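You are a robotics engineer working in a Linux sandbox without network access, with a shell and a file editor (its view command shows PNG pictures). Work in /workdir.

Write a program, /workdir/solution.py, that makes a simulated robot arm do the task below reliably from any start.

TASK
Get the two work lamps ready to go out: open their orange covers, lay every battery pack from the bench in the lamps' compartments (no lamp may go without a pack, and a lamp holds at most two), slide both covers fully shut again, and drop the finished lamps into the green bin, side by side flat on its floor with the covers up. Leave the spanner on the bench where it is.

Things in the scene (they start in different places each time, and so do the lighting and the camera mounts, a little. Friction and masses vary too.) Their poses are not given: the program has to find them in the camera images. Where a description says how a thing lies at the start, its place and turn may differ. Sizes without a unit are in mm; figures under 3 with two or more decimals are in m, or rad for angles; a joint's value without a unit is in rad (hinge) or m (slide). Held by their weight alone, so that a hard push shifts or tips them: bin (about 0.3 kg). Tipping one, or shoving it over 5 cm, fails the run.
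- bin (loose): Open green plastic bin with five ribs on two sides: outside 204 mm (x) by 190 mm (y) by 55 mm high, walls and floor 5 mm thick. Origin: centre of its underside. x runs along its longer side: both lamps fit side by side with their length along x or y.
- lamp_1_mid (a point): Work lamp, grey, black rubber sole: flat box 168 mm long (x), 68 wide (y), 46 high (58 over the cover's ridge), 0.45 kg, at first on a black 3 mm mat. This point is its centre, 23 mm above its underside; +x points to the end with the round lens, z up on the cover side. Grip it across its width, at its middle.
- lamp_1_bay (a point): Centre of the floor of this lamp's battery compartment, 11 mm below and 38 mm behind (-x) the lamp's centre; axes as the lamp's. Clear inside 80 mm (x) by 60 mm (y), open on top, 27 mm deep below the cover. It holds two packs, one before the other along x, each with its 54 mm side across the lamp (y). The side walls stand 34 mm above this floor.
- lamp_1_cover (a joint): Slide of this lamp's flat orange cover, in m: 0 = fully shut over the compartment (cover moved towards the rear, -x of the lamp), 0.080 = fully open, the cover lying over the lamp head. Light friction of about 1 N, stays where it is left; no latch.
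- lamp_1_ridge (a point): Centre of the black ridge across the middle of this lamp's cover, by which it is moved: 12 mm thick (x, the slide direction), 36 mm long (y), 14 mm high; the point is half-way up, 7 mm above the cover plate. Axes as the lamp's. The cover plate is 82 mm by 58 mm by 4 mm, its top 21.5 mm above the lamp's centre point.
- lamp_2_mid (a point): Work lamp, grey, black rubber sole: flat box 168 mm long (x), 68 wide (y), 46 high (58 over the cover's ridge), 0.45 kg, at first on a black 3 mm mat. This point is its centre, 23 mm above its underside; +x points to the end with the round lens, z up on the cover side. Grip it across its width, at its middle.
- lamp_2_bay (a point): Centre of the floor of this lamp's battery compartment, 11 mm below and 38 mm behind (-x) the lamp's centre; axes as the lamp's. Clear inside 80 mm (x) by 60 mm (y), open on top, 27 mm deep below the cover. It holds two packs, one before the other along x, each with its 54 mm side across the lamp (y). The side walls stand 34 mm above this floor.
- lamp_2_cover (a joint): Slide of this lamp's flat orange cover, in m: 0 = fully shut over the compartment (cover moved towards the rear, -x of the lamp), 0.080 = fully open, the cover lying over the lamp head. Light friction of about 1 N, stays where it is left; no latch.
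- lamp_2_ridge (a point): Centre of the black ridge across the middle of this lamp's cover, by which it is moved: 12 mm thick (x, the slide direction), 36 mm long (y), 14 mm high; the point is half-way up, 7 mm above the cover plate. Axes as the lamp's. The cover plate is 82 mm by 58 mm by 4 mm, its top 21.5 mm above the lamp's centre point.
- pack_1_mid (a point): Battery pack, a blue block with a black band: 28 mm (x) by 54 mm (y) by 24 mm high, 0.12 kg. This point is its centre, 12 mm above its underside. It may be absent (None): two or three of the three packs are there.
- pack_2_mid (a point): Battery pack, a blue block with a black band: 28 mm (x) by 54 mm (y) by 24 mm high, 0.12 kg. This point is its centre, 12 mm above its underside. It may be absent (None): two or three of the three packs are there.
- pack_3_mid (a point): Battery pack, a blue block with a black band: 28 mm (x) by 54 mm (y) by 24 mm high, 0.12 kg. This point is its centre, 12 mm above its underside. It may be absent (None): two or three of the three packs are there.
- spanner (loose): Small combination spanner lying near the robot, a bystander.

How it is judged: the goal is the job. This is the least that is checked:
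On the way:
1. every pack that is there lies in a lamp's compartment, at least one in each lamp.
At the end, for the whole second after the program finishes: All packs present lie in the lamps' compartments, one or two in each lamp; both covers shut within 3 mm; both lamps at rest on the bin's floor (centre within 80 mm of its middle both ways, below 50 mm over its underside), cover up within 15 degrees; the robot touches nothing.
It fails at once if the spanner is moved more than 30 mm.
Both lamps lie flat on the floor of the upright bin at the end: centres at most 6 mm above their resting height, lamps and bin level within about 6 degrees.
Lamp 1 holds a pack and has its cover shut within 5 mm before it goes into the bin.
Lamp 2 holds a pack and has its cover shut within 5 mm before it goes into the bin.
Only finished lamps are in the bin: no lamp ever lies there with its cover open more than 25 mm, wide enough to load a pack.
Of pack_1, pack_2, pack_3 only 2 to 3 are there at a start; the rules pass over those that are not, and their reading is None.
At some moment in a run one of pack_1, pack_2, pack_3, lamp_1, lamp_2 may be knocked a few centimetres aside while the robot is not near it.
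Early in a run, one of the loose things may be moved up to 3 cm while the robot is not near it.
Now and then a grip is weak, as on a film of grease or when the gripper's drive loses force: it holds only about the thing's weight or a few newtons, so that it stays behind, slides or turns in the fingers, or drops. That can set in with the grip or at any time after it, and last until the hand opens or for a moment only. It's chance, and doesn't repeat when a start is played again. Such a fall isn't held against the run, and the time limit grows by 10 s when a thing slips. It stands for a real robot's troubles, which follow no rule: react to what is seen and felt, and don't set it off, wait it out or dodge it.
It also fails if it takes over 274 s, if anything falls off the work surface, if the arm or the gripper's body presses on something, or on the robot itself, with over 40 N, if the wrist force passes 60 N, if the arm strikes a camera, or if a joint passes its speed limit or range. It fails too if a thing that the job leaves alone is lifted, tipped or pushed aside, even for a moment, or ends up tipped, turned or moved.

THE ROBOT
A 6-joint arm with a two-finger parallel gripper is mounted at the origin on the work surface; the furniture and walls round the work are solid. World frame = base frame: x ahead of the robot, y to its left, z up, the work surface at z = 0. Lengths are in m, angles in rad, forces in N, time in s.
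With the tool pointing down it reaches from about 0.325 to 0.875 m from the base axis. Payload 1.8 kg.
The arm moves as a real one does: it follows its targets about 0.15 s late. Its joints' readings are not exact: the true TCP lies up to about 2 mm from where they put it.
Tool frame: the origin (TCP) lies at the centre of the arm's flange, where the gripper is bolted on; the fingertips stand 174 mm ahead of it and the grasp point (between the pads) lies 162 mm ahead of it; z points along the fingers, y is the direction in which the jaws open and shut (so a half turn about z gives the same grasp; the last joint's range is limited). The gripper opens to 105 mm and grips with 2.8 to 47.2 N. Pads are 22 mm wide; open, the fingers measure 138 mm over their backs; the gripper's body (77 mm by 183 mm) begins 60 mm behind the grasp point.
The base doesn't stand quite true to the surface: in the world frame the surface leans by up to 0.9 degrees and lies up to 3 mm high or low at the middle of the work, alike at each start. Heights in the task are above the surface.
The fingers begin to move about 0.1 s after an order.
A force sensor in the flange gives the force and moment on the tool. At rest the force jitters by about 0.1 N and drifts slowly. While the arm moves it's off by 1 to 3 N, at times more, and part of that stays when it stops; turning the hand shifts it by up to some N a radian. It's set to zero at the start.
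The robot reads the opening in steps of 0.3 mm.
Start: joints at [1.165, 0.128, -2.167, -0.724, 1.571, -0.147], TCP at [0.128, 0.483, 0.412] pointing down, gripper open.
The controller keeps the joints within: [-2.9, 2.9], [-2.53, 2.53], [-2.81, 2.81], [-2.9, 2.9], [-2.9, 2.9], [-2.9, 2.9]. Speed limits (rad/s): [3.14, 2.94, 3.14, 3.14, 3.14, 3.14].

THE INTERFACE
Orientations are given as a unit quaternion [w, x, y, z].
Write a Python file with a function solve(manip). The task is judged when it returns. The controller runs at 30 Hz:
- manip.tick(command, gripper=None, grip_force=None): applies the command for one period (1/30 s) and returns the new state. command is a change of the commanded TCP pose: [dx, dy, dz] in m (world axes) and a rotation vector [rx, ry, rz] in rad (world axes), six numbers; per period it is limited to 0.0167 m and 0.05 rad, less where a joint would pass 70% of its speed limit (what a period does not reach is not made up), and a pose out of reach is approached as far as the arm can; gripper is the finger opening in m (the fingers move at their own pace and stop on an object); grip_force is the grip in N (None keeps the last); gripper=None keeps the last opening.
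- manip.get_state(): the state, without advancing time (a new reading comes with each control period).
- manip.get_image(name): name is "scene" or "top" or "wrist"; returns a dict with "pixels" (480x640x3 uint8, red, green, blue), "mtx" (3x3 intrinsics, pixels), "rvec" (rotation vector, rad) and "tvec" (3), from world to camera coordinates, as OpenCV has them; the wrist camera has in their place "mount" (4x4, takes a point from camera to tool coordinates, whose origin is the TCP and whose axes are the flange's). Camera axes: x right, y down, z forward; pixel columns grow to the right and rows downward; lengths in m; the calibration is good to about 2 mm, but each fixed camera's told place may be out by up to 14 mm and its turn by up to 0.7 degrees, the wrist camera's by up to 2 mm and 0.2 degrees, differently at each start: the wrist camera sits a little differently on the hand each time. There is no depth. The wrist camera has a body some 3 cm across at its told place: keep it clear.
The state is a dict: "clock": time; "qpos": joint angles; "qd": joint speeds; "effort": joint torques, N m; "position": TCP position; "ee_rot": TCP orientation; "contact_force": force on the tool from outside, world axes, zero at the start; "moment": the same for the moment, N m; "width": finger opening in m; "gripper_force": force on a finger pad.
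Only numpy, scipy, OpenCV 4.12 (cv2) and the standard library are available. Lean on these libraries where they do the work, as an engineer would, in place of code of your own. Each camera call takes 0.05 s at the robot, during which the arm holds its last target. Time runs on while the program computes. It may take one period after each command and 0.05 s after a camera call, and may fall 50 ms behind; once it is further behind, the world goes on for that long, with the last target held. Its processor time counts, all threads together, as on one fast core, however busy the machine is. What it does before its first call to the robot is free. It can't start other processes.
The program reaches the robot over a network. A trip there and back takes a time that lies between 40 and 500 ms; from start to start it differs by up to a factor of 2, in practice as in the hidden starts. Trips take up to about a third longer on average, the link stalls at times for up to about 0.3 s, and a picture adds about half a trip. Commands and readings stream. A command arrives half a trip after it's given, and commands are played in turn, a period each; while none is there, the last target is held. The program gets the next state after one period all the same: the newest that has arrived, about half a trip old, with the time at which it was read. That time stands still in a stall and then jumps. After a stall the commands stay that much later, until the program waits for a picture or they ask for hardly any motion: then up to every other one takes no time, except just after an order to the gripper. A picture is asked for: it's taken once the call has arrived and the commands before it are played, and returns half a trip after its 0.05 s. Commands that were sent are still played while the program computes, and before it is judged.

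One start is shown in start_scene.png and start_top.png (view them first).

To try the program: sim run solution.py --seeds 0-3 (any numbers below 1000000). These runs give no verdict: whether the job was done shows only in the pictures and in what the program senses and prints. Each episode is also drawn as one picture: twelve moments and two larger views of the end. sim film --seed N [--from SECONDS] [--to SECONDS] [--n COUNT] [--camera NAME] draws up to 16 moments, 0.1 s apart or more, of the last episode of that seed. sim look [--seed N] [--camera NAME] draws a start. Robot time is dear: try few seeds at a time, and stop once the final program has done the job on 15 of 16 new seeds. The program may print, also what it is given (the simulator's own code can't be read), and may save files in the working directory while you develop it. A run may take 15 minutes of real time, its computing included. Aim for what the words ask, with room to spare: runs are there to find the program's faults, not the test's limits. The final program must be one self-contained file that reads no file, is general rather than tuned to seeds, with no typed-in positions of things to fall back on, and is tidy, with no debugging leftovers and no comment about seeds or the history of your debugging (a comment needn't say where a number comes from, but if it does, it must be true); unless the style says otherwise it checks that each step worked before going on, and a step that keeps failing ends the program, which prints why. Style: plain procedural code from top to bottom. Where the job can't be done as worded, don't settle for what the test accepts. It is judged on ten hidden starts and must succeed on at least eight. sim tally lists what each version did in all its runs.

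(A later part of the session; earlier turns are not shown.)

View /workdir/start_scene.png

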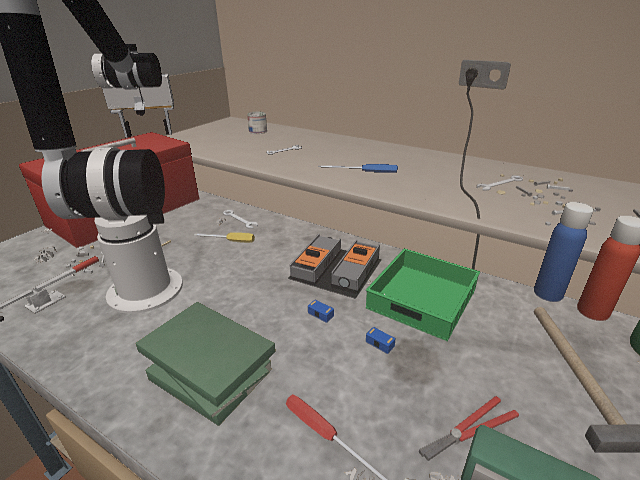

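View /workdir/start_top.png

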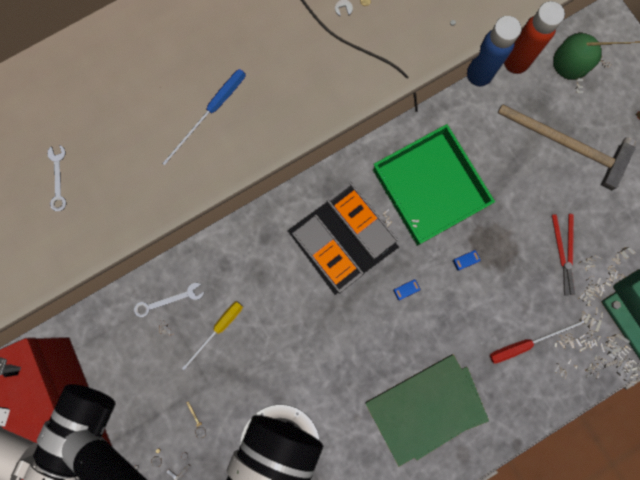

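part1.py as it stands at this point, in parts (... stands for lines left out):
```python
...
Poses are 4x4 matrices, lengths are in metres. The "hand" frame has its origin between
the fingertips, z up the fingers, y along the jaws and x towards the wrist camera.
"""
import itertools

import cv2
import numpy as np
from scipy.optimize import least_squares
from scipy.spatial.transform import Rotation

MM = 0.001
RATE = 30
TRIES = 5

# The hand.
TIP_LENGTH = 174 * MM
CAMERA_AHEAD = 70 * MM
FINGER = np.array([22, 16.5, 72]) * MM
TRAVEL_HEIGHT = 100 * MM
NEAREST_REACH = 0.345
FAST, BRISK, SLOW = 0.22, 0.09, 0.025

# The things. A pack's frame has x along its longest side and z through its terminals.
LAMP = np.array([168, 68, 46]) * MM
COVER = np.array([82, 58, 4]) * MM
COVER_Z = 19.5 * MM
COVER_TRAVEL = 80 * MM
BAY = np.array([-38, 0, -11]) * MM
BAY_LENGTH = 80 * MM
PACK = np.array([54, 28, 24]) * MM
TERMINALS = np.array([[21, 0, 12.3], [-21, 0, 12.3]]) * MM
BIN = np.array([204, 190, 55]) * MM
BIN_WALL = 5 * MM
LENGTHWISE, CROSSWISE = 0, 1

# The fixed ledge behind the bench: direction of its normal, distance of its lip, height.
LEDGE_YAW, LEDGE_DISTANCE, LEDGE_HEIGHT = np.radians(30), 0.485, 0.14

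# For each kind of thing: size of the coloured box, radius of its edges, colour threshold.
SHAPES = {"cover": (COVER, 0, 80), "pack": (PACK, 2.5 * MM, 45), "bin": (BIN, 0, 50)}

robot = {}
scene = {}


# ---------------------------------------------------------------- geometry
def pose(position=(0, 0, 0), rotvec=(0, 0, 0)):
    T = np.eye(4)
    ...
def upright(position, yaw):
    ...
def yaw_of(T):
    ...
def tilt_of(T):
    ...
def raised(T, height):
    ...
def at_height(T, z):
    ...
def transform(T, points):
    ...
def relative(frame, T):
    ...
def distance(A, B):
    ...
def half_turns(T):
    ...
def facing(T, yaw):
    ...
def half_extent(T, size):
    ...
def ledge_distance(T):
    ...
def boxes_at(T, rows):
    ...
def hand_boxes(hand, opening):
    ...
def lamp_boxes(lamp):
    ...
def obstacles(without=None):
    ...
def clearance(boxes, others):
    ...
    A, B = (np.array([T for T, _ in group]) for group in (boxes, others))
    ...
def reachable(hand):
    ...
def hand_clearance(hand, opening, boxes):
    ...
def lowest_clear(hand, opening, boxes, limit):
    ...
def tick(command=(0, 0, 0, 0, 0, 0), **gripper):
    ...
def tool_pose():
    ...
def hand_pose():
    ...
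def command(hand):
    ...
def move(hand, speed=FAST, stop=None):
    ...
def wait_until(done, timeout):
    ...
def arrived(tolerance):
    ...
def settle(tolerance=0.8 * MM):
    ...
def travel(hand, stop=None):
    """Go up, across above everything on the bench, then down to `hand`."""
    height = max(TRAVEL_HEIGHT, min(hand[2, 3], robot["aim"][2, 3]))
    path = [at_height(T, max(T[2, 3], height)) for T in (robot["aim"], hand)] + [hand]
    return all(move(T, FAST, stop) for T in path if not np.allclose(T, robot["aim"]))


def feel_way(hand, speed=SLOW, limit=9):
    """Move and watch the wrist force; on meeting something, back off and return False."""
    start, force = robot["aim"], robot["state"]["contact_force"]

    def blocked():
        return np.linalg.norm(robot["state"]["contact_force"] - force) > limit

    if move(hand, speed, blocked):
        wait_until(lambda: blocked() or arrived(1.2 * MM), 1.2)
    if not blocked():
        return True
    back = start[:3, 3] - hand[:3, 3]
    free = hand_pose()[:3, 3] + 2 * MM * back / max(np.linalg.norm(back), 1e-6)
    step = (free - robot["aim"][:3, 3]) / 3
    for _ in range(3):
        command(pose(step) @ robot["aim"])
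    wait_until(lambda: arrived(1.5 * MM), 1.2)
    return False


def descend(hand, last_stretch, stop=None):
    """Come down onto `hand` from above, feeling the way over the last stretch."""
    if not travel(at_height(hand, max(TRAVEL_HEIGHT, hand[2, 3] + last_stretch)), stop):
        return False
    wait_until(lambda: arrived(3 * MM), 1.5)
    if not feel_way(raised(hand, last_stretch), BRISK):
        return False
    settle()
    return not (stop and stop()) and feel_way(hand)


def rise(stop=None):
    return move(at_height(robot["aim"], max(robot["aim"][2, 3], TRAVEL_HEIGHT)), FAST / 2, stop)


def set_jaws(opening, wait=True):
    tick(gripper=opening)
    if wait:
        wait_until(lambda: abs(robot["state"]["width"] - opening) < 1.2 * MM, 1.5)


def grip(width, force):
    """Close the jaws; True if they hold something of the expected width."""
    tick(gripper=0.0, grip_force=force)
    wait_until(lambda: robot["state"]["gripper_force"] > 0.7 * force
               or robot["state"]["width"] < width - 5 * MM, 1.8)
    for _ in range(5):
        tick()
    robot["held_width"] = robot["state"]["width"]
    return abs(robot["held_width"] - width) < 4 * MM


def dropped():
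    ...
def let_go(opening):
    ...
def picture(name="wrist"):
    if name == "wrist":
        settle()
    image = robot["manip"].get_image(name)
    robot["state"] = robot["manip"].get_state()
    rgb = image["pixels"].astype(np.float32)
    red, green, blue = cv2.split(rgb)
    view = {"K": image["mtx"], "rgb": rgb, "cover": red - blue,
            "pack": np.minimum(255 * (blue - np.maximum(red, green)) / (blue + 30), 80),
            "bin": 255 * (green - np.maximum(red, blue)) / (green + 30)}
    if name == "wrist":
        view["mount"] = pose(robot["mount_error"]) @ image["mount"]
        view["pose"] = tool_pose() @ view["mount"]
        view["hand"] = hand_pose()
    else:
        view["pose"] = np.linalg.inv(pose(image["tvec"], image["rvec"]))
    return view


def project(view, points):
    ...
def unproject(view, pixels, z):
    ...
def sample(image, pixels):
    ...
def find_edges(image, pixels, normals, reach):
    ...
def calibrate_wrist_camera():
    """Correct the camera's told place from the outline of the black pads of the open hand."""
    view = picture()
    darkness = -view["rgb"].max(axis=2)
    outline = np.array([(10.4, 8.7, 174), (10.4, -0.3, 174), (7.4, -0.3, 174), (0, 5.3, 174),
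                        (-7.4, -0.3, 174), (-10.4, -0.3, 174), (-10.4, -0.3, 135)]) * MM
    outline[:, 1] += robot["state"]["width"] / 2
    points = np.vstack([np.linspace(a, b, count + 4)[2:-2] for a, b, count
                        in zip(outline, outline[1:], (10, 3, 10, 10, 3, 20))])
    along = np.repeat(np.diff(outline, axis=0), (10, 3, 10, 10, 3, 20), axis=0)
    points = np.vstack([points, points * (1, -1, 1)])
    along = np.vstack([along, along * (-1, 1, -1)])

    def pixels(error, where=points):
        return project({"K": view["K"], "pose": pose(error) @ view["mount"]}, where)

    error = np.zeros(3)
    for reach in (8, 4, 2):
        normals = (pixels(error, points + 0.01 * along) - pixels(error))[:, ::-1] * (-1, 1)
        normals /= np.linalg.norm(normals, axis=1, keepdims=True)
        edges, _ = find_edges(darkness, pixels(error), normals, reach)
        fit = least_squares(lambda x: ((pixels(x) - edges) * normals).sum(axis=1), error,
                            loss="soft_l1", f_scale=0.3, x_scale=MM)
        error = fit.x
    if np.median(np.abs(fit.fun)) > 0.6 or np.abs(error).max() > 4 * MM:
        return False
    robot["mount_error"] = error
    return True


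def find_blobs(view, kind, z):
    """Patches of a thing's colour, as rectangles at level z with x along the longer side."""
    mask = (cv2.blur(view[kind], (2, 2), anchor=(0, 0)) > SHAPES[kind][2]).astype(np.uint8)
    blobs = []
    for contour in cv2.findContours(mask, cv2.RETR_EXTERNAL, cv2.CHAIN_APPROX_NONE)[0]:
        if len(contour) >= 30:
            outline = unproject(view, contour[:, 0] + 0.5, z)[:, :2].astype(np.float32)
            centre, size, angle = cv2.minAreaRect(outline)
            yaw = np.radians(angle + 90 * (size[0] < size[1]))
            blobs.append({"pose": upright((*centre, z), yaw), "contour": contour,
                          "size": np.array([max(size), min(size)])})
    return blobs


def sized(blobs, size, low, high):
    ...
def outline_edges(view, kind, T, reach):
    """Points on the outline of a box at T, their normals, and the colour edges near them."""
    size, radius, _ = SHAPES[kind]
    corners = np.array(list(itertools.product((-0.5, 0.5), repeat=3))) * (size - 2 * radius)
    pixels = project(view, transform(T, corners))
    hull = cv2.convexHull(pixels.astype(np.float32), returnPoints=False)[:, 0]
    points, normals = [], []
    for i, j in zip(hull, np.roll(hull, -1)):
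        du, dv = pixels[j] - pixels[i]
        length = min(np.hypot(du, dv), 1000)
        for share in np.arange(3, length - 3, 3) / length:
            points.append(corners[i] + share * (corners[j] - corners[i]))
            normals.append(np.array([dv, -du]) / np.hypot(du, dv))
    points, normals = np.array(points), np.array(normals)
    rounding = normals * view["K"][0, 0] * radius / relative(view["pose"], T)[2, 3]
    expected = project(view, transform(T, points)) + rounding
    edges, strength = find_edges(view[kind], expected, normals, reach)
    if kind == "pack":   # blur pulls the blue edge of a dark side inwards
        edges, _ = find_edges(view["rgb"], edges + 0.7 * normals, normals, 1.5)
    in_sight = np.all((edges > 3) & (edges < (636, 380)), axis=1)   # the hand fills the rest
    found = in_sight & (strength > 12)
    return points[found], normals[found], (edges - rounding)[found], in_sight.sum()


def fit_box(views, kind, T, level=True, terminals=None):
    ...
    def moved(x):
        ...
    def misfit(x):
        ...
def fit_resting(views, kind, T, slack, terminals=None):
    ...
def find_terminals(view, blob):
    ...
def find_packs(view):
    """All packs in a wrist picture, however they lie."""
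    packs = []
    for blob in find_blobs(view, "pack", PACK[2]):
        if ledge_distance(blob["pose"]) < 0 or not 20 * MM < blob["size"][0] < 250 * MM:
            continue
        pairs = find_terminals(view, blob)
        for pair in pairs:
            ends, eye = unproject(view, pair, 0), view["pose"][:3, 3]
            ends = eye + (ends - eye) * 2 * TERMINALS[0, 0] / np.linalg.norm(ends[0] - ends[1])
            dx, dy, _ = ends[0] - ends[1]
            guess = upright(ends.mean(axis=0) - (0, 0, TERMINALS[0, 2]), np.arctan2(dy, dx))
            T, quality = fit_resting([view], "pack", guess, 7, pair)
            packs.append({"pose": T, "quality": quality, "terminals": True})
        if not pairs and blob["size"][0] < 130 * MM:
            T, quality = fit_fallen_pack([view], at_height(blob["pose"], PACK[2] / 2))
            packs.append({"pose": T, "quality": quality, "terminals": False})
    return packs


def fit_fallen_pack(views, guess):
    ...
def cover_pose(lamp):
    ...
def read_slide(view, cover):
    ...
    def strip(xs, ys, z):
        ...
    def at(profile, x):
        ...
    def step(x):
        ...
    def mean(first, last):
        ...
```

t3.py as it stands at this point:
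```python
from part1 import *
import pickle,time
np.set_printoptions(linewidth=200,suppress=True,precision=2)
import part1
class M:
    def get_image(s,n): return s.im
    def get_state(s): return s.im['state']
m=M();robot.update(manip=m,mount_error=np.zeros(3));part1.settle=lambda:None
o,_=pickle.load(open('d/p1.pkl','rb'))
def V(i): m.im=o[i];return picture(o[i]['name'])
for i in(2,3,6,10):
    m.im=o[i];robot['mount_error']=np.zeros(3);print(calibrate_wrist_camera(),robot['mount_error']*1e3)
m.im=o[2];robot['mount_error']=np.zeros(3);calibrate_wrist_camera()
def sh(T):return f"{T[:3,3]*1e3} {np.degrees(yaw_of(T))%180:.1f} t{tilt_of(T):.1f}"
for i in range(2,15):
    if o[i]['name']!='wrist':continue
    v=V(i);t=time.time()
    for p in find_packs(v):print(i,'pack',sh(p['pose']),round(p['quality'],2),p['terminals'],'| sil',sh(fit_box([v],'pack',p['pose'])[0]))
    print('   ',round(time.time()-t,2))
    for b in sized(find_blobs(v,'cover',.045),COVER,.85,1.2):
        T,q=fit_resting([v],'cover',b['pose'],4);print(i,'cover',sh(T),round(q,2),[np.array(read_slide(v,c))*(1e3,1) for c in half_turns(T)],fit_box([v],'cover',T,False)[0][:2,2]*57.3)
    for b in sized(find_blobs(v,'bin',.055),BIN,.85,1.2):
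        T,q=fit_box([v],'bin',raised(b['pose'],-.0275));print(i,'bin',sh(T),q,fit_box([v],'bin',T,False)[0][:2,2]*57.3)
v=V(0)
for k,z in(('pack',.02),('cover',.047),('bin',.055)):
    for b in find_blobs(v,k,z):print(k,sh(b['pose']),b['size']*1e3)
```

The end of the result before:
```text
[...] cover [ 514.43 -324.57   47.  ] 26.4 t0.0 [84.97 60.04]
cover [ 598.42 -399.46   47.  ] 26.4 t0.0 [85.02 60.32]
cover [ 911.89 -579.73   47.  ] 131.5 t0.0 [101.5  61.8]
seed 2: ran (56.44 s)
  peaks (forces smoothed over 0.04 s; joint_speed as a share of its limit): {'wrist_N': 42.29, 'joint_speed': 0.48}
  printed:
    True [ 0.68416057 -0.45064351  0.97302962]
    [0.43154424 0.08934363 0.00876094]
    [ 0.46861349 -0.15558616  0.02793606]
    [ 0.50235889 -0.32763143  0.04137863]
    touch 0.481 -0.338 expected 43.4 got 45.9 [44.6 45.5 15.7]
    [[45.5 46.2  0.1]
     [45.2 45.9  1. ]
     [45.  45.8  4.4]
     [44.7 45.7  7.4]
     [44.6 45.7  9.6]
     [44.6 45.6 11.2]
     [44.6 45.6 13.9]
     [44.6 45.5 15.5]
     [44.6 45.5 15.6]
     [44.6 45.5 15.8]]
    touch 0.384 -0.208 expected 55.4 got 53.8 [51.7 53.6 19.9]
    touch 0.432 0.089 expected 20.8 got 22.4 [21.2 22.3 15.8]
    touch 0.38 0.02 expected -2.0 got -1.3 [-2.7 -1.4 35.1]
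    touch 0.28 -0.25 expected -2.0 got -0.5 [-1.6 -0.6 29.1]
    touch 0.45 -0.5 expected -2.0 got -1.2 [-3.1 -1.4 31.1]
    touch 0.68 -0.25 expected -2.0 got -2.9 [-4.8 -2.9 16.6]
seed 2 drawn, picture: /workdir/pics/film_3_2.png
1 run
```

```bash
cd /workdir; python3 - <<'E'
s=open('part1.py').read()
def rep(a,b):
    global s
    assert s.count(a)==1,(s.count(a),a);s=s.replace(a,b)
rep('import least_squares','import least_squares, linear_sum_assignment')
rep('''TRAVEL_HEIGHT = 100 * MM
NEAREST_REACH = 0.345
FAST, BRISK, SLOW = 0.22, 0.09, 0.025''','''WIDE_OPEN = 104 * MM
TRAVEL_HEIGHT = 105 * MM
FAST, BRISK, SLOW, CREEP = 0.22, 0.1, 0.025, 0.007   # mean speeds, m/s
RIDGE_FORCE, PACK_FORCE, LAMP_FORCE = 10, 14, 30''')
rep('''LENGTHWISE, CROSSWISE = 0, 1
''','''ENDS, SIDES = 0, 1   # a pack is gripped by its ends or by its sides: the jaws' axis in its frame
''')
rep('''BAY_LENGTH = 80 * MM
''','''BAY_REAR, BAY_FRONT = -78 * MM, 1 * MM   # the front is the edge of the open cover
RIDGE_LENGTH = 36 * MM
LAMP_MASS, PACK_MASS = 0.45, 0.12
''')
rep('''# For each kind of thing: size of the coloured box, radius of its edges, colour threshold.
SHAPES = {"cover": (COVER, 0, 80), "pack": (PACK, 2.5 * MM, 45), "bin": (BIN, 0, 50)}''','''# For each kind of thing: the size its outline appears to have, the radius of its edges,
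# and the threshold for its colour.
SHAPES = {"cover": (COVER - (0.6 * MM, 0.6 * MM, 0), 0, 80),
          "pack": (PACK, 2.5 * MM, 45),
          "bin": (BIN + (1.7 * MM, 1.7 * MM, 0), 0, 55)}''')
rep('''                           (70, -6''','''                           (0, 0, 240, 100, 100, 132),  # wrist
                           (70, -6''')
a=s.index('def descend');b=s.index('def rise')
s=s[:a]+'''def descend(hand, last_stretch, stop=None):
    """Come down onto `hand` in the plane of the pads, slowly over the last stretch."""
    up = np.array([0, 0, 1]) - hand[:3, 1] * hand[2, 1]
    up /= np.linalg.norm(up)
    above = pose(up * last_stretch) @ hand
    if not travel(at_height(above, max(TRAVEL_HEIGHT, above[2, 3])), stop):
        return False
    wait_until(lambda: arrived(5 * MM), 1.5)
    move(above, BRISK)
    settle()
    if stop and stop():
        return False
    return feel_way(pose(up * 3 * MM) @ hand, wait=False) and feel_way(hand, CREEP)


'''+s[b:]
rep('def feel_way(hand, speed=SLOW, limit=9):','def feel_way(hand, speed=SLOW, limit=7, wait=True):')
rep('''    if move(hand, speed, blocked):
''','''    if move(hand, speed, blocked) and wait:
''')
rep('''    step = (free - robot["aim"][:3, 3]) / 3
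    for _ in range(3):''','''    step = (free - robot["aim"][:3, 3]) / 2
    for _ in range(2):''')
rep('''    view = {"K": image["mtx"], "rgb": rgb, "cover": red - blue,
            "pack": np.minimum(255 * (blue - np.maximum(red, green)) / (blue + 30), 80),
            "bin": 255 * (green - np.maximum(red, blue)) / (green + 30)}
''','''    view = {"K": image["mtx"], "rgb": rgb, "cover": red - blue,
            "pack": 255 * (blue - np.maximum(red, green)) / (blue + 30),
            "bin": 255 * (green - np.maximum(red, blue)) / (green + 30)}
    for kind, (_, _, threshold) in SHAPES.items():
        mask = (cv2.GaussianBlur(view[kind], (3, 3), 0.7) > threshold).astype(np.uint8)
        contours = cv2.findContours(mask, cv2.RETR_EXTERNAL, cv2.CHAIN_APPROX_NONE)[0]
        view[kind, "contours"] = [contour for contour in contours if len(contour) >= 30]
        view[kind, "mask"] = cv2.drawContours(np.zeros_like(red), view[kind, "contours"], -1, 1, cv2.FILLED)
''')
a=s.index('    mask = (cv2.blur(view[kind]');b=s.index('    return blobs')
s=s[:a]+'''    blobs = []
    for contour in view[kind, "contours"]:
        centre, size, angle = cv2.minAreaRect(unproject(view, contour[:, 0], z)[:, :2].astype(np.float32))
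        yaw = np.radians(angle + 90 * (size[0] < size[1]))
        blobs.append({"pose": upright((*centre, z), yaw), "contour": contour,
                      "size": np.array([max(size), min(size)])})
'''+s[b:]
a=s.index('    edges, strength = find_edges(view[kind]');b=s.index('    return points[found]')
s=s[:a]+'''    edges, strength = find_edges(view[kind, "mask"], expected, normals, reach)
    edges, _ = find_edges(view["rgb" if kind == "pack" else kind], edges, normals, 1.5)
    in_sight = np.all((expected > 4) & (expected < (635, 378)), axis=1)   # the hand fills the rest
    found = in_sight & (strength > 0.4)
'''+s[b:]
rep('''(10.4, 8.7, 174), (10.4, -0.3, 174), (7.4, -0.3, 174), (0, 5.3, 174),
                        (-7.4, -0.3, 174), (-10.4, -0.3, 174)''','''(10.4, 8.7, 173), (10.4, -0.3, 173), (7.4, -0.3, 173), (0, 5.3, 173),
                        (-7.4, -0.3, 173), (-10.4, -0.3, 173)''')
open('part1.py','w').write(s)
E
cat > part2.py <<'E'


# ---------------------------------------------------------------- keeping the map up to date

def report(message):
    print(f"{robot['state']['clock']:6.1f} s  {message}")


def attempts(what, count=TRIES):
    """Count the tries at a step; running out of them ends the program."""
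    yield from range(count)
    raise RuntimeError(f"could not {what} in {count} tries")


def look(T, yaw, height, ahead=0.0, stop=None):
    """A wrist picture from above T, the camera `ahead` of it and the fingertips at `height`."""
    hand = upright((*T[:2, 3], height), yaw) @ pose((ahead - CAMERA_AHEAD, 0, 0))
    radius = np.linalg.norm(hand[:2, 3])
    hand[:2, 3] *= np.clip(radius, 0.345, 0.8) / radius
    if stop is None:
        rise()
        set_jaws(WIDE_OPEN, wait=False)
    return picture() if travel(hand, stop) else None


def working_yaw(T):
    """The hand's yaw along a thing's length that keeps the last joint near its middle."""
    return yaw_of(facing(T, np.arctan2(T[1, 3], T[0, 3]) + 0.4))


def survey():
    """Rough places of the bin, the covers and the packs, from the top camera."""
    for _ in attempts("find one bin, two lamps and two or three packs", 3):
        view = picture("top")

        def on_bench(kind, size, z, low, high):
            return [blob["pose"] for blob in sized(find_blobs(view, kind, z), size, low, high)
                    if ledge_distance(blob["pose"]) > -20 * MM
                    and 0.25 < np.linalg.norm(blob["pose"][:2, 3]) < 0.9]

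        bins = on_bench("bin", BIN, BIN[2], 0.85, 1.2)
        covers = on_bench("cover", COVER, 47 * MM, 0.8, 1.25)
        packs = on_bench("pack", PACK, 20 * MM, 0.7, 1.45)
        if len(bins) == 1 and len(covers) == 2 and len(packs) in (2, 3):
            break
    scene["bin"] = raised(bins[0], -BIN[2] / 2)
    scene["lamps"] = [{"name": f"lamp {number}", "pose": raised(T, -COVER_Z), "slide": -BAY[0],
                       "packs": [], "seen": False} for number, T in enumerate(covers, 1)]
    scene["packs"] = [{"pose": at_height(T, PACK[2] / 2)} for T in packs]
    scene["pack_count"] = len(packs)
    scene["top"] = view
    report(f"found the bin, two lamps and {len(packs)} packs")


def look_at_bin():
    for attempt in attempts("measure the bin"):
        before = scene["bin"]
        view = look(before, working_yaw(before), 0.21 + 0.03 * attempt, ahead=10 * MM)
        blobs = sized(find_blobs(view, "bin", BIN[2]), BIN, 0.6, 1.4)
        if blobs:
            blob = min(blobs, key=lambda blob: distance(blob["pose"], before))
            guess = raised(blob["pose"], -BIN[2] / 2)
            scene["bin"], quality = max((fit_box([view], "bin", guess @ upright((0, 0, 0), turn))
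                                         for turn in (0, np.pi / 2)), key=lambda fit: fit[1])
            if quality > 0.7 and distance(scene["bin"], before) < 35 * MM:
                return
            scene["bin"] = guess


def measure_cover(view, lamp):
    """The pose of this lamp's cover, and the quality of its fit; the other lamp is told apart."""
    expected = cover_pose(lamp)
    blobs = sized(find_blobs(view, "cover", expected[2, 3]), COVER, 0.5, 1.5)
    cost = [[min(distance(blob["pose"], cover_pose(each)), 0.12) for blob in blobs] for each in scene["lamps"]]
    for row, column in zip(*linear_sum_assignment(np.array(cost))):
        if scene["lamps"][row] is lamp and cost[row][column] < 0.12:
            cover, quality = fit_resting([view], "cover", blobs[column]["pose"], 4)
            return facing(cover if quality > 0.3 else blobs[column]["pose"], yaw_of(expected)), quality
    return expected, 0


def place_by_cover(lamp, cover):
    lamp["pose"] = cover @ pose((-BAY[0] - lamp["slide"], 0, -COVER_Z))


def look_at_lamp(lamp):
    """Measure a lamp, how far its cover is open and, if it is open, the packs in and near it."""
    height = 0.13
    for _ in attempts(f"measure {lamp['name']}"):
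        before = lamp["pose"]
        view = look(before, working_yaw(before), height, ahead=20 * MM)
        cover, quality = measure_cover(view, lamp)
        if quality > 0.7 and tilt_of(cover) < 8:
            readings = [(*read_slide(view, T), T) for T in half_turns(cover)[:1 if lamp["seen"] else 2]]
            slide, _, cover = max(readings, key=lambda reading: reading[1])
            lamp["slide"] = np.clip(slide, 0, COVER_TRAVEL)
        place_by_cover(lamp, cover)
        centred = distance(before, lamp["pose"]) < 15 * MM and abs(before[:3, 0] @ cover[:3, 0]) > 0.98
        if quality > 0.7 and centred:
            lamp["seen"] = True
            if is_open(lamp):
                packs = find_packs(view)
                lamp["packs"] = [relative(lamp["pose"], pack["pose"]) for pack in packs if seated(pack, lamp)]
                note_loose_packs(packs)
            return view
        height = 0.13 if quality > 0.7 else 0.2


def is_open(lamp):
    return lamp["slide"] > COVER_TRAVEL - 2 * MM


def is_shut(lamp):
    return lamp["slide"] < 1.6 * MM


def lies_flat(T):
    return abs(T[2, 2]) > np.cos(np.radians(8))


def seated(pack, lamp):
    """Whether a pack lies flat on the floor of the lamp's compartment."""
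    T = relative(lamp["pose"], pack["pose"])
    x, y, z = np.abs(T[:3, 3] - BAY - (0, 0, PACK[2] / 2))
    return (x < 30 * MM and y < 7 * MM and z < (3.5 if pack["terminals"] else 8) * MM
            and lies_flat(T) and abs(T[1, 0]) > 0.9)


def packs_missing():
    return scene["pack_count"] - len(scene["packs"]) - sum(len(lamp["packs"]) for lamp in scene["lamps"])


def note_loose_packs(packs):
    """Match packs seen outside the compartments to those on the map; add any that were lost."""
    def stored(pack):
        return any(distance(pack["pose"], lamp["pose"] @ T) < 12 * MM
                   for lamp in scene["lamps"] for T in lamp["packs"])

    loose = [pack for pack in packs if not stored(pack)]
    cost = np.array([[min(distance(pack["pose"], known["pose"]), 0.07) for known in scene["packs"]]
                     for pack in loose]).reshape(len(loose), len(scene["packs"]))
    matches = {row: column for row, column in zip(*linear_sum_assignment(cost)) if cost[row, column] < 0.07}
    for row, pack in enumerate(loose):
        if row in matches:
            scene["packs"][matches[row]].update(pack)
        elif packs_missing() > 0:
            scene["packs"].append(pack)


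def forget(pack):
    scene["packs"] = [other for other in scene["packs"] if other is not pack]


def search_packs(last_seen):
    """Look round from higher up until every pack is accounted for."""
    places = [last_seen, scene["bin"]] + [lamp["pose"] for lamp in scene["lamps"]]
    for attempt in attempts("find a lost pack", 2 * len(places)):
        if packs_missing() <= 0:
            return
        view = look(places[attempt % len(places)], LEDGE_YAW - np.pi / 2 * (attempt >= len(places)), 0.2)
        note_loose_packs(find_packs(view))


def recheck_neighbours(view, T, without=None):
    """Measure again any thing near T that the picture shows to have moved; True if there was one."""
    def moved(kind, box):
        points, _, _, in_sight = outline_edges(view, kind, box, 5)
        return in_sight > 25 and len(points) < 0.4 * in_sight

    if distance(scene["bin"], T) < 0.25 and moved("bin", scene["bin"]):
        report("the bin has moved")
        look_at_bin()
        return True
    for lamp in scene["lamps"]:
        if lamp is not without and distance(lamp["pose"], T) < 0.2 and moved("cover", cover_pose(lamp)):
            report(f"{lamp['name']} has moved")
            look_at_lamp(lamp)
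            return True
    return False


def look_at_pack(pack, yaw):
    """Measure a loose pack from close by; False if it is not there."""
    for attempt in range(3):
        before = pack["pose"]
        pack["quality"] = 0
        view = look(before, yaw, 0.115, ahead=15 * MM)
        note_loose_packs(find_packs(view))
        if not pack["quality"]:
            return False
        if attempt == 0 and recheck_neighbours(view, pack["pose"]):
            continue
        if distance(before, pack["pose"]) < 35 * MM:
            break
    if not pack["terminals"]:   # without these landmarks its depth needs a second viewpoint
        travel(robot["aim"] @ pose((20 * MM, 55 * MM, 0)))
        pack["pose"], pack["quality"] = fit_fallen_pack([view, picture()], pack["pose"])
    return pack["quality"] > 0.5


# ---------------------------------------------------------------- covers

def grip_ridge(lamp, force):
    opening = RIDGE_LENGTH + 9 * MM
    hand = facing(cover_pose(lamp) @ pose((0, 0, 7 * MM)), working_yaw(lamp["pose"]))
    hand = lowest_clear(hand, opening, obstacles(without=lamp), 6 * MM)
    if hand is None:
        return False
    set_jaws(opening, wait=False)
    return descend(hand, 12 * MM) and grip(RIDGE_LENGTH, force)


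def slide_cover(lamp, opened):
    """Slide the cover by its ridge until a fresh look shows it at its stop."""
    word, done = ("open", is_open) if opened else ("shut", is_shut)
    for _ in attempts(f"slide the cover of {lamp['name']} {word}"):
        look_at_lamp(lamp)
        if done(lamp):
            report(f"{lamp['name']} is {word}")
            return
        goal = COVER_TRAVEL + 1.5 * MM if opened else -1.5 * MM
        if grip_ridge(lamp, RIDGE_FORCE):
            shift = lamp["pose"][:3, 0] * (goal - lamp["slide"])
            if feel_way(pose(shift) @ robot["aim"], 0.055, limit=14):
                lamp["slide"] = np.clip(goal, 0, COVER_TRAVEL)
        let_go(RIDGE_LENGTH + 9 * MM)


# ---------------------------------------------------------------- packs

def plan_pack_grip(T, boxes, axes, depth, leans=(0,)):
    """The roomiest grip on a pack at T with the jaws along one of its axes; None if none fits."""
    best, best_score = None, -np.inf
    for axis, sign, lean in itertools.product(axes, (1, -1), leans):
        y = sign * T[:3, axis]
        if abs(y[2]) > 0.6:
            continue
        x = np.cross(y, (0, 0, 1)) / np.hypot(*y[:2])
        hand = pose(T[:3, 3])
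        hand[:3, :3] = np.c_[x, y, np.cross(x, y)]
        top = half_extent(relative(hand, T), PACK)[2]
        hand = hand @ pose((0, 0, top - (depth if lies_flat(T) else max(depth, top - 6 * MM))),
                           (0, np.radians(lean), 0))
        for spare in (12 * MM, 8 * MM, 4 * MM):
            room = min(hand_clearance(hand, PACK[axis] + spare, boxes), spare / 2)
            score = (room / MM - abs(lean) / 15 - 2 * axes.index(axis)
                     + np.cos(yaw_of(hand) - np.arctan2(T[1, 3], T[0, 3])))
            if room > 1.2 * MM and score > best_score:
                best, best_score = {"hand": hand, "axis": axis, "opening": PACK[axis] + spare}, score
    return best


def plan_any_grip(T, boxes):
    return plan_pack_grip(T, boxes, (ENDS, SIDES, 2), 14 * MM, (0, -12, 12, -25, 25))


def pick_up(pack, plan):
    """Grip and lift a pack; its pose in the hand, or None."""
    set_jaws(plan["opening"], wait=False)
    held = relative(plan["hand"], pack["pose"])
    stretch = held[2, 3] + half_extent(held, PACK)[2] + 3 * MM
    if descend(plan["hand"], stretch) and grip(PACK[plan["axis"]], PACK_FORCE) and rise(dropped):
        return held
    report("the pack did not come up")
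    let_go(plan["opening"])
    return None


def widest_gap(lamp):
    """Ends of the longest free stretch of the compartment, along the lamp."""
    stops = [BAY_REAR, BAY_FRONT]
    for T in lamp["packs"]:
        stops += [T[0, 3] + side * half_extent(T, PACK)[0] for side in (-1, 1)]
    stops[2:] = sorted(stops[2:])
    stops.append(stops.pop(1))
    return max(zip(stops[::2], stops[1::2]), key=lambda gap: gap[1] - gap[0])


def plan_release(lamp, held):
    """The lowest hand pose that has the held pack over the free part of the compartment."""
    x = np.mean(widest_gap(lamp)) + 2 * MM * (not lamp["packs"])
    spot = lamp["pose"] @ upright((x, 0, BAY[2] + PACK[2] / 2 + 1 * MM), np.pi / 2)
    if held[2, 2] < 0:
        spot = spot @ pose(rotvec=(np.pi, 0, 0))
    hands = [T @ np.linalg.inv(held) for T in half_turns(spot)]
    hand = max(hands, key=lambda T: np.cos(yaw_of(T) - np.arctan2(T[1, 3], T[0, 3])))
    opening = 2 * half_extent(held, PACK)[1] + 4 * MM
    return lowest_clear(hand, opening, obstacles(), 27 * MM) if tilt_of(hand) < 25 else None


def choose_grip(lamp):
    """Axis and depth of the grip that brings a pack lowest in this compartment."""
    depth = (8 if lamp["packs"] else 14) * MM
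    if plan_release(lamp, upright((0, 0, depth - PACK[2] / 2), 0)) is not None:
        return SIDES, depth
    return ENDS, 8 * MM


def measure_held_pack(view, held):
    expected = view["hand"] @ held
    for pack in find_packs(view):
        if pack["terminals"] and np.linalg.norm(pack["pose"][:3, 3] - expected[:3, 3]) < 20 * MM:
            return relative(view["hand"], pack["pose"])
    T, quality = fit_box([view], "pack", expected)
    return relative(view["hand"], T) if quality > 0.5 else None


def lay_in_lamp(lamp, held):
    """Carry the held pack to the lamp, measure both there, and lower it in."""
    hand = plan_release(lamp, held)
    for _ in range(3 if hand is not None else 0):
        before = cover_pose(lamp)
        view = look(before, yaw_of(hand), TRAVEL_HEIGHT, ahead=10 * MM, stop=dropped)
        if view is None or dropped():
            return
        cover, quality = measure_cover(view, lamp)
        place_by_cover(lamp, cover)
        if quality > 0.7 and distance(before, cover) < 15 * MM:
            seen = measure_held_pack(view, held)
            hand = None if seen is None else plan_release(lamp, seen)
            if hand is not None:
                wall_top = transform(lamp["pose"], (BAY[0], 0, LAMP[2] / 2))[2]
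                bottom = (hand @ seen)[2, 3] - PACK[2] / 2
                if descend(hand, wall_top - bottom + 4 * MM, dropped) or dropped():
                    let_go(robot["held_width"] + 4 * MM)
                    return
            held = held if seen is None else seen
            break
    report("the pack cannot go in as it is held")
    rise()
    set_on_bench(held)


def bare_spots(near):
    """Places where the top picture shows nothing but bench, nearest first."""
    view = scene["top"]
    steps = np.arange(-0.4, 0.41, 0.02)
    spots = np.array([(near[0, 3] + x, near[1, 3] + y, 0) for x in steps for y in steps])
    radii = np.linalg.norm(spots, axis=1)
    spots = spots[(radii > 0.36) & (radii < 0.7)]
    spots = spots[[ledge_distance(pose(spot)) > 0.125 for spot in spots]]
    colour = np.median(sample(view["rgb"], project(view, spots[None])), axis=(0, 1))
    ratio = cv2.blur(view["rgb"], (3, 3)) / colour
    odd = (np.ptp(ratio, axis=2) > 0.15) | (np.abs(ratio.mean(axis=2) - 1) > 0.33)
    room = cv2.distanceTransform((~odd).astype(np.uint8), cv2.DIST_L2, 3) * view["pose"][2, 3] / view["K"][0, 0]
    spots = spots[sample(room, project(view, spots[None]))[0] > 55 * MM]
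    return spots[np.argsort(np.linalg.norm(spots - near[:3, 3], axis=1))]


def set_on_bench(held):
    """Put the held pack on a bare spot, leaning the hand so that it comes to lie flat."""
    def flatness(lean):
        return abs((pose(rotvec=(0, lean, 0)) @ held)[2, 2]) - 0.02 * abs(lean) + 0.015 * lean

    lean = max(np.radians(np.arange(-30, 56)), key=flatness)
    bench = scene["bin"][2, 3] - BIN[2] / 2
    boxes, opening = obstacles(), robot["held_width"] + 12 * MM
    for spot, turn in itertools.product(bare_spots(robot["aim"]), (0, -1, 1)):
        hand = upright(spot, yaw_of(robot["aim"]) + turn * np.pi / 2) @ pose(rotvec=(0, lean, 0))
        T = hand @ held
        lowest = min(T[2, 3] - half_extent(T, PACK)[2], hand[2, 3] - FINGER[0] / 2 * abs(np.sin(lean)))
        hand = raised(hand, bench + 3 * MM - lowest)
        if hand_clearance(hand, opening, boxes) > 15 * MM and clearance([(hand @ held, PACK)], boxes) > 35 * MM:
            if descend(hand, 8 * MM, dropped):
                scene["packs"].append({"pose": hand @ held})
            let_go(opening)
            return
    raise RuntimeError("found no bare place on the bench to put a pack down")


def push(start, shift, last_stretch):
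    """Come down with shut fingers at `start` and push along `shift`."""
    set_jaws(0.0, wait=False)
    if descend(start, last_stretch):
        feel_way(pose(shift) @ start, limit=8)
        move(pose(-2 * MM * shift / np.linalg.norm(shift)) @ robot["aim"], SLOW)
    rise()


def push_pack_clear(pack):
    """Push a pack that the fingers cannot get round to where they can."""
    T, boxes = pack["pose"], obstacles(without=pack)
    sides = [sign * np.r_[axis[:2], 0] / np.hypot(*axis[:2])
             for axis in T[:3, :3].T if abs(axis[2]) < 0.6 for sign in (1, -1)]
    for way, turn, lean in itertools.product(sides, range(4), np.radians((0, -20, 20))):
        frame = upright(T[:3, 3], np.arctan2(way[1], way[0]))
        hand = upright((0, 0, 0), turn * np.pi / 2) @ pose(rotvec=(0, lean, 0))
        back = half_extent(relative(frame, T), PACK)[0] + half_extent(hand, (FINGER[0], 2 * FINGER[1], 30 * MM))[0]
        start, shift = frame @ pose((-back - 3 * MM, 0, -2 * MM)) @ hand, 55 * MM * way
        path = [pose(share * shift) for share in (0, 0.5, 1)]
        if (all(hand_clearance(step @ start, 0, boxes) > 1.5 * MM for step in path)
                and all(clearance([(step @ T, PACK)], boxes) > -1 * MM for step in path)
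                and plan_any_grip(path[-1] @ T, boxes)):
            report("pushing a pack clear")
            push(start, shift, 20 * MM)
            pack["pose"] = path[-1] @ T
            return
    raise RuntimeError("a pack lies where the fingers can neither grip nor push it")


def make_room_in_bay(lamp):
    """Push the pack already in the compartment to one end, until a second one fits."""
    for _ in attempts(f"make room for a second pack in {lamp['name']}"):
        look_at_lamp(lamp)
        rear, front = widest_gap(lamp)
        if front - rear > PACK[1] + 14 * MM:
            return
        entry = (rear + front) / 2
        way, end = (1, BAY_FRONT) if entry < BAY[0] else (-1, BAY_REAR)
        goal = end - way * (PACK[1] + FINGER[0] / 2 + 2 * MM)
        start = facing(lamp["pose"] @ pose((entry, 0, BAY[2] + 12 * MM)), working_yaw(lamp["pose"]))
        push(start, lamp["pose"][:3, 0] * (goal - entry), 24 * MM)


def load_packs():
    """Lay the packs in the lamps, always in the emptier one, until all are seen to lie there."""
    for _ in attempts("get every pack into a lamp", 4 * scene["pack_count"]):
        if not scene["packs"]:
            return
        lamp = min(scene["lamps"], key=lambda lamp: (
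            len(lamp["packs"]), -ledge_distance(lamp["pose"] @ pose(BAY))))
        if not is_open(lamp):
            slide_cover(lamp, opened=True)
        if lamp["packs"]:
            make_room_in_bay(lamp)
        axis, depth = choose_grip(lamp)

        def direct_grip(pack):
            return (plan_pack_grip(pack["pose"], obstacles(without=pack), (axis,), depth)
                    if lies_flat(pack["pose"]) else None)

        # A pack that has fallen on a lamp comes first, then those that can be taken as they lie.
        pack = max(scene["packs"], key=lambda pack: (
            pack["pose"][2, 3] > 25 * MM, direct_grip(pack) is not None, ledge_distance(pack["pose"])))
        plan = direct_grip(pack) or plan_any_grip(pack["pose"], obstacles(without=pack))
        last_seen = pack["pose"]
        if not look_at_pack(pack, yaw_of(plan["hand"]) if plan else LEDGE_YAW):
            report("a pack is not where it was")
            forget(pack)
            search_packs(last_seen)
            continue

        direct = direct_grip(pack)
        plan = direct or plan_any_grip(pack["pose"], obstacles(without=pack))
        if plan is None:
            push_pack_clear(pack)
            continue
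        held = pick_up(pack, plan)
        if held is None:
            continue
        forget(pack)
        if direct:
            lay_in_lamp(lamp, held)
        else:
            report("moving a pack to where it can be gripped better")
            set_on_bench(held)
        last_seen = robot["aim"]
        if direct:
            look_at_lamp(lamp)
            report(f"{lamp['name']} holds {len(lamp['packs'])}")
        search_packs(last_seen)


# ---------------------------------------------------------------- lamps

def in_bin(lamp):
    """Whether a lamp lies flat on the floor of the bin."""
    T = relative(scene["bin"], lamp["pose"])
    height = T[2, 3] + BIN[2] / 2 - BIN_WALL - LAMP[2] / 2
    return bool(np.all(np.abs(T[:2, 3]) < 70 * MM) and height < 4.5 * MM and tilt_of(T) < 4.5)


def plan_slot(lamp, other):
    """The lamp's place on the bin's floor, beside the other or leaving room for it; or None."""
    model = other if in_bin(other) else lamp
    quarter = np.round((yaw_of(model["pose"]) - yaw_of(scene["bin"])) / (np.pi / 2))
    frame = scene["bin"] @ upright((0, 0, BIN_WALL + (LAMP[2] - BIN[2]) / 2), quarter * np.pi / 2)
    wall = BIN[1 if quarter % 2 == 0 else 0] / 2 - BIN_WALL
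    T = relative(frame, other["pose"])
    side = -1 if T[1, 3] > 0 else 1
    if in_bin(other):
        edge = side * T[1, 3] + half_extent(T, LAMP)[1]
        if wall - edge < LAMP[1] + 8 * MM:
            return None
        offset = (wall + edge) / 2
    else:
        offset = wall - LAMP[1] / 2 - FINGER[1] - 6 * MM
    return facing(frame @ pose((0, side * offset, 0)), yaw_of(lamp["pose"]))


def plan_lamp_grip(lamp, depth, shift=np.eye(4)):
    """A grip across the lamp over its centre of mass, as (hand, opening); None without room."""
    mass = LAMP_MASS + PACK_MASS * len(lamp["packs"])
    x = sum(PACK_MASS * T[0, 3] for T in lamp["packs"]) / mass
    hand = facing(shift @ lamp["pose"] @ pose((x, 0, LAMP[2] / 2 - depth)), working_yaw(lamp["pose"]))
    boxes = obstacles(without=lamp)
    for spare in (12 * MM, 8 * MM, 5 * MM):
        if hand_clearance(hand, LAMP[1] + spare, boxes) > spare / 2:
            return hand, LAMP[1] + spare
    return None


def drag_lamp_clear(lamp, depth):
    """Drag a lamp by its ridge until the fingers fit beside it; False if no way is free."""
    boxes = obstacles(without=lamp)
    now = min(clearance([(lamp["pose"], LAMP)], boxes), 2 * MM)
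    shifts = sorted(itertools.product(range(-60, 61, 20), range(-40, 41, 5)), key=lambda xy: np.hypot(*xy))
    for x, y in shifts:
        way = np.r_[lamp["pose"][:2, :2] @ (x, y), 0] * MM
        if (all(plan_lamp_grip(lamp, depth, pose(share * way)) for share in (0.7, 1))
                and all(clearance([(pose(share * way) @ lamp["pose"], LAMP)], boxes) >= now - 0.5 * MM
                        for share in (0.5, 1))):
            report(f"dragging {lamp['name']} clear")
            if grip_ridge(lamp, 40):
                feel_way(pose(way) @ robot["aim"], limit=25)
            let_go(RIDGE_LENGTH + 9 * MM)
            return True
    return False


def measure_held_lamp(lamp, held):
    """The lamp's pose in the hand as the wrist camera sees it, or None."""
    view = picture()
    to_cover = relative(lamp["pose"], cover_pose(lamp))
    cover, quality = fit_box([view], "cover", view["hand"] @ held @ to_cover, level=False)
    if dropped() or quality < 0.6:
        return None
    return relative(view["hand"], cover @ np.linalg.inv(to_cover))


def has_shifted(held, seen):
    """Whether the lamp has slid or turned in the fingers."""
    return seen is None or tilt_of(relative(held, seen)) > 4 or np.abs(seen - held)[:3, 3].max() > 5 * MM


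def carry_to_bin(lamp, slot, hand, opening):
    """Grip the lamp, carry it over its slot and lower it as far as the fingers can follow."""
    held = relative(hand, lamp["pose"])
    set_jaws(opening, wait=False)
    if not (descend(hand, held[2, 3] + LAMP[2] / 2 + 10 * MM) and grip(LAMP[1], LAMP_FORCE)):
        report(f"missed the grip on {lamp['name']}")
        let_go(opening)
        return
    height = max(TRAVEL_HEIGHT, hand[2, 3] + 20 * MM) + half_extent(lamp["pose"], LAMP)[2] - LAMP[2] / 2
    if not move(at_height(hand, height), BRISK, dropped) or has_shifted(held, measure_held_lamp(lamp, held)):
        report(f"{lamp['name']} slipped as it was lifted")
        put_down(hand, opening)
        return

    goal = raised(slot, 2 * MM) @ np.linalg.inv(held)
    if move(at_height(goal, height), FAST, dropped):
        seen = measure_held_lamp(lamp, held)
        goal = lowest_clear(goal, LAMP[1] + 4 * MM, obstacles(without=lamp), 40 * MM)
        if goal is None:
            raise RuntimeError("the hand has no room over the bin")
        if has_shifted(held, seen):
            report(f"{lamp['name']} slipped over the bin")
            put_down(goal, LAMP[1] + 4 * MM)
        else:
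            rim = scene["bin"][2, 3] + BIN[2] / 2
            descend(goal, max(rim - (goal @ held)[2, 3] + LAMP[2] / 2, 0) + 4 * MM, dropped)
            let_go(LAMP[1] + 4 * MM)
    else:
        report(f"{lamp['name']} fell on the way")
        let_go(opening)
    lamp["pose"] = at_height(robot["aim"] @ held, slot[2, 3])


def put_down(hand, opening):
    """Lower a lamp that hangs askew, with a grip light enough for it to settle in the fingers."""
    if not dropped():
        tick(gripper=0.0, grip_force=12)
        move(hand, SLOW * 2, dropped)
        wait_until(lambda: dropped() or arrived(2 * MM), 1.0)
    let_go(opening)


def stow_lamps():
    """Put the lamps in the bin, the nearer first, until both are seen to lie there shut."""
    for _ in attempts("get both lamps into the bin", 9):
        look_at_bin()
        for lamp in sorted(scene["lamps"], key=lambda lamp: (not in_bin(lamp), -distance(lamp["pose"], scene["bin"]))):
            slide_cover(lamp, opened=False)
        waiting = [lamp for lamp in scene["lamps"] if not in_bin(lamp)]
        if not waiting:
            return
        jobs = []
        for lamp in sorted(waiting, key=lambda lamp: distance(lamp["pose"], scene["bin"])):
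            other = next(each for each in scene["lamps"] if each is not lamp)
            if plan_slot(lamp, other) is None:   # the first lamp is in the way and must be laid anew
                lamp, other = other, lamp
            # Beside the other lamp the fingers must stay above the rim, so they grip near the top.
            jobs.append((lamp, plan_slot(lamp, other), (13 if in_bin(other) else 22) * MM))
        for lamp, slot, depth in jobs:
            plan = plan_lamp_grip(lamp, depth)
            if plan:
                carry_to_bin(lamp, slot, *plan)
                break
        else:
            if not any(drag_lamp_clear(lamp, depth) for lamp, _, depth in jobs):
                raise RuntimeError("the fingers have no room beside the lamps")


# ---------------------------------------------------------------- the job

def solve(manip):
    robot.update(manip=manip, state=manip.get_state(), mount_error=np.zeros(3))
    robot["aim"] = hand_pose()
    try:
        survey()
        for attempt in attempts("calibrate the wrist camera", 3):
            travel(upright((*bare_spots(scene["bin"])[10 * attempt, :2], robot["aim"][2, 3]), LEDGE_YAW))
            settle(2 * MM)
            wait_until(lambda: False, 0.6)
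            robot["aim"] = hand_pose()   # from here on, commands and readings agree
            if calibrate_wrist_camera():
                break
        look_at_bin()
        for lamp in scene["lamps"]:
            look_at_lamp(lamp)
        for lamp in reversed(scene["lamps"]):
            slide_cover(lamp, opened=True)
        load_packs()
        for lamp in scene["lamps"]:
            slide_cover(lamp, opened=False)
        stow_lamps()
        report("done: both lamps lie in the bin, loaded and shut")
    except RuntimeError as error:
        report(f"stopping: {error}")
E
python3 - <<'E'
s=open('/workdir/part1.py').read()
a='''            packs.append({"pose": T, "quality": quality, "terminals": False})
    return packs
'''
assert a in s
s=s.replace(a,'''            packs.append({"pose": T, "quality": quality, "terminals": False})
    return [pack for pack in packs if pack["quality"] > (0.3 if pack["terminals"] else 0.6)
            and -0.03 < pack["pose"][2, 3] < 0.15]
''')
open('/workdir/solution.py','w').write(s+open('/workdir/part2.py').read())
E
cat > dev.py <<'E'
# development wrapper: logs pictures and states
exec(open('/workdir/solution.py').read())
import pickle,os,traceback,time
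np.set_printoptions(linewidth=200,suppress=True,precision=1)
_solve=solve
class Spy:
    def __init__(s,m): s.m=m;s.pics=[];s.log=[]
    def tick(s,*a,**k): r=s.m.tick(*a,**k);s.log.append((r,k,robot['aim']));return r
    def get_state(s): return s.m.get_state()
    def get_image(s,n):
        im=s.m.get_image(n);s.pics.append(dict(im,name=n,state=s.m.get_state(),err=robot['mount_error']));return im
def sh(T):return f"{T[:3,3]*1e3} y{np.degrees(yaw_of(T)):.1f} t{tilt_of(T):.1f}"
def trace(name,fmt):
    f=globals()[name]
    def g(*a,**k):
        r=f(*a,**k)
        t=fmt(r,*a,**k)
        if t: report(f"    [{len(robot['manip'].pics)-1}] {name} {t}")
        return r
    globals()[name]=g
trace('calibrate_wrist_camera',lambda r:f"{r} {robot['mount_error']*1e3}")
trace('look_at_bin',lambda r:sh(scene['bin']))
trace('look_at_lamp',lambda r,l:f"{l['name']} {sh(l['pose'])} s={l['slide']*1e3:.1f} {[sh(p) for p in l['packs']]}")
trace('look_at_pack',lambda r,p,y:f"{r} {sh(p['pose'])} q{p['quality']:.2f} {p.get('terminals')}")
trace('measure_held_pack',lambda r,v,h:f"{None if r is None else sh(r)} exp {sh(h)}")
trace('measure_held_lamp',lambda r,l,h:f"{None if r is None else sh(r)} exp {sh(h)}")
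trace('grip',lambda r,w,f:f"{r} w{robot['held_width']*1e3:.1f} f{robot['state']['gripper_force']:.1f}")
trace('feel_way',lambda r,*a,**k:None if r else f"BLOCKED {sh(hand_pose())} goal {sh(a[0])}")
def solve(m):
    s=Spy(m)
    try: (globals().get('TEST') or _solve)(s)
    except Exception: print(traceback.format_exc())
    name='/workdir/d/run_%d.pkl'%(time.time_ns()//1000000%10**9);print(name)
    pickle.dump((s.pics,s.log),open(name,'wb'))
E
sed -i 's/from part1 import/from solution import/;s/import part1/import solution as part1/' t3.py; python3 t3.py | grep -E "^[0-9]|True"|head -60
```

```text
True [ 0.73 -0.42 -0.15]
True [ 0.71 -0.43  0.02]
True [ 0.72 -0.42 -0.21]
True [ 0.65 -0.47 -0.21]
2 pack [431.48  88.65   9.39] 118.1 t0.0 0.94 True | sil [431.03  88.32   5.28] 118.0 t0.0
2 bin [ 479.81 -170.8    -0.31] 121.7 t0.0 0.5775401069518716 [-0.24  1.11]
3 pack [431.25  89.36   9.87] 118.1 t0.0 1.0 True | sil [431.16  89.47   9.63] 118.1 t0.0
4 pack [ 303.09 -329.61   12.1 ] 116.1 t0.0 0.93 True | sil [ 303.61 -329.36   13.53] 116.0 t0.0
4 pack [ 381.22 -339.09   11.19] 132.8 t0.0 0.93 True | sil [ 381.3  -339.12   11.79] 132.8 t0.0
4 cover [ 501.56 -327.34   44.3 ] 26.5 t0.0 1.0 [array([10.75,  1.75]), array([2.  , 0.45])] [ 1.18 -0.18]
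4 bin [ 467.98 -156.19   27.3 ] 31.7 t0.0 1.0 [0.58 0.05]
5 pack [432.17  88.34  11.11] 118.0 t0.0 0.95 True | sil [432.94  86.73  14.02] 117.9 t0.0
5 bin [ 469.16 -155.34   26.45] 31.7 t0.0 0.9096385542168675 [0.48 0.1 ]
6 pack [ 381.47 -339.01   11.72] 132.7 t0.0 0.86 True | sil [ 377.17 -338.24    0.21] 132.7 t0.0
6 cover [ 501.67 -327.71   45.53] 26.3 t0.0 1.0 [array([11.25,  2.23]), array([ 2.  , -0.04])] [ 0.85 -1.19]
6 cover [ 584.07 -402.29   45.17] 26.3 t0.0 1.0 [array([ 2.  , -0.16]), array([21.5 ,  1.95])] [2.46 0.98]
9 cover [ 502.19 -327.25   43.69] 26.3 t0.0 1.0 [array([11.5 ,  2.09]), array([2.  , 0.63])] [0.47 0.99]
9 cover [ 584.91 -402.28   43.65] 26.3 t0.0 1.0 [array([2.  , 0.19]), array([22.  ,  1.63])] [-0.18  1.37]
10 cover [ 502.6  -327.6    43.92] 26.4 t0.0 1.0 [array([11.5 ,  2.38]), array([78.  , -0.48])] [-0.7  -0.57]
10 cover [ 585.79 -403.05   41.84] 26.4 t0.0 0.88 [array([80.75,  1.12]), array([22.  ,  1.47])] [-18.98  14.54]
10 bin [422.21 -80.89  25.85] 31.9 t0.0 0.1935483870967742 [-0.1   0.85]
11 pack [ 303.99 -329.69   10.61] 116.1 t0.0 0.97 True | sil [ 303.53 -329.84   10.28] 116.1 t0.0
11 pack [ 382.24 -339.18   10.02] 132.7 t0.0 0.92 True | sil [ 381.96 -339.45    9.17] 132.8 t0.0
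11 cover [ 502.31 -327.7    43.12] 26.5 t0.0 1.0 [array([10.75,  1.93]), array([ 3.25, -0.13])] [ 0.35 -0.64]
12 pack [ 381.99 -338.8    10.05] 132.6 t0.0 1.0 True | sil [ 381.91 -338.64    9.26] 132.7 t0.0
12 cover [ 503.97 -326.66   40.05] 26.4 t0.0 0.72 [array([78.  ,  1.48]), array([ 5.25, -0.23])] [2.63 1.08]
13 pack [ 303.02 -329.82   11.28] 118.9 t0.0 0.55 True | sil [ 292.73 -326.01  -18.79] 117.0 t0.0
13 pack [ 382.   -338.8    10.04] 132.6 t0.0 1.0 True | sil [ 381.91 -338.63    9.26] 132.7 t0.0
13 cover [ 503.98 -326.65   40.01] 26.4 t0.0 0.72 [array([78.  ,  1.47]), array([ 4.75, -0.18])] [2.62 1.05]
14 pack [ 303.93 -330.15   12.54] 116.1 t0.0 0.85 True | sil [ 305.2  -325.46    2.74] 115.4 t0.0
14 pack [ 382.21 -339.07   10.76] 132.3 t0.0 0.93 True | sil [ 382.29 -339.29   11.56] 132.7 t0.0
```

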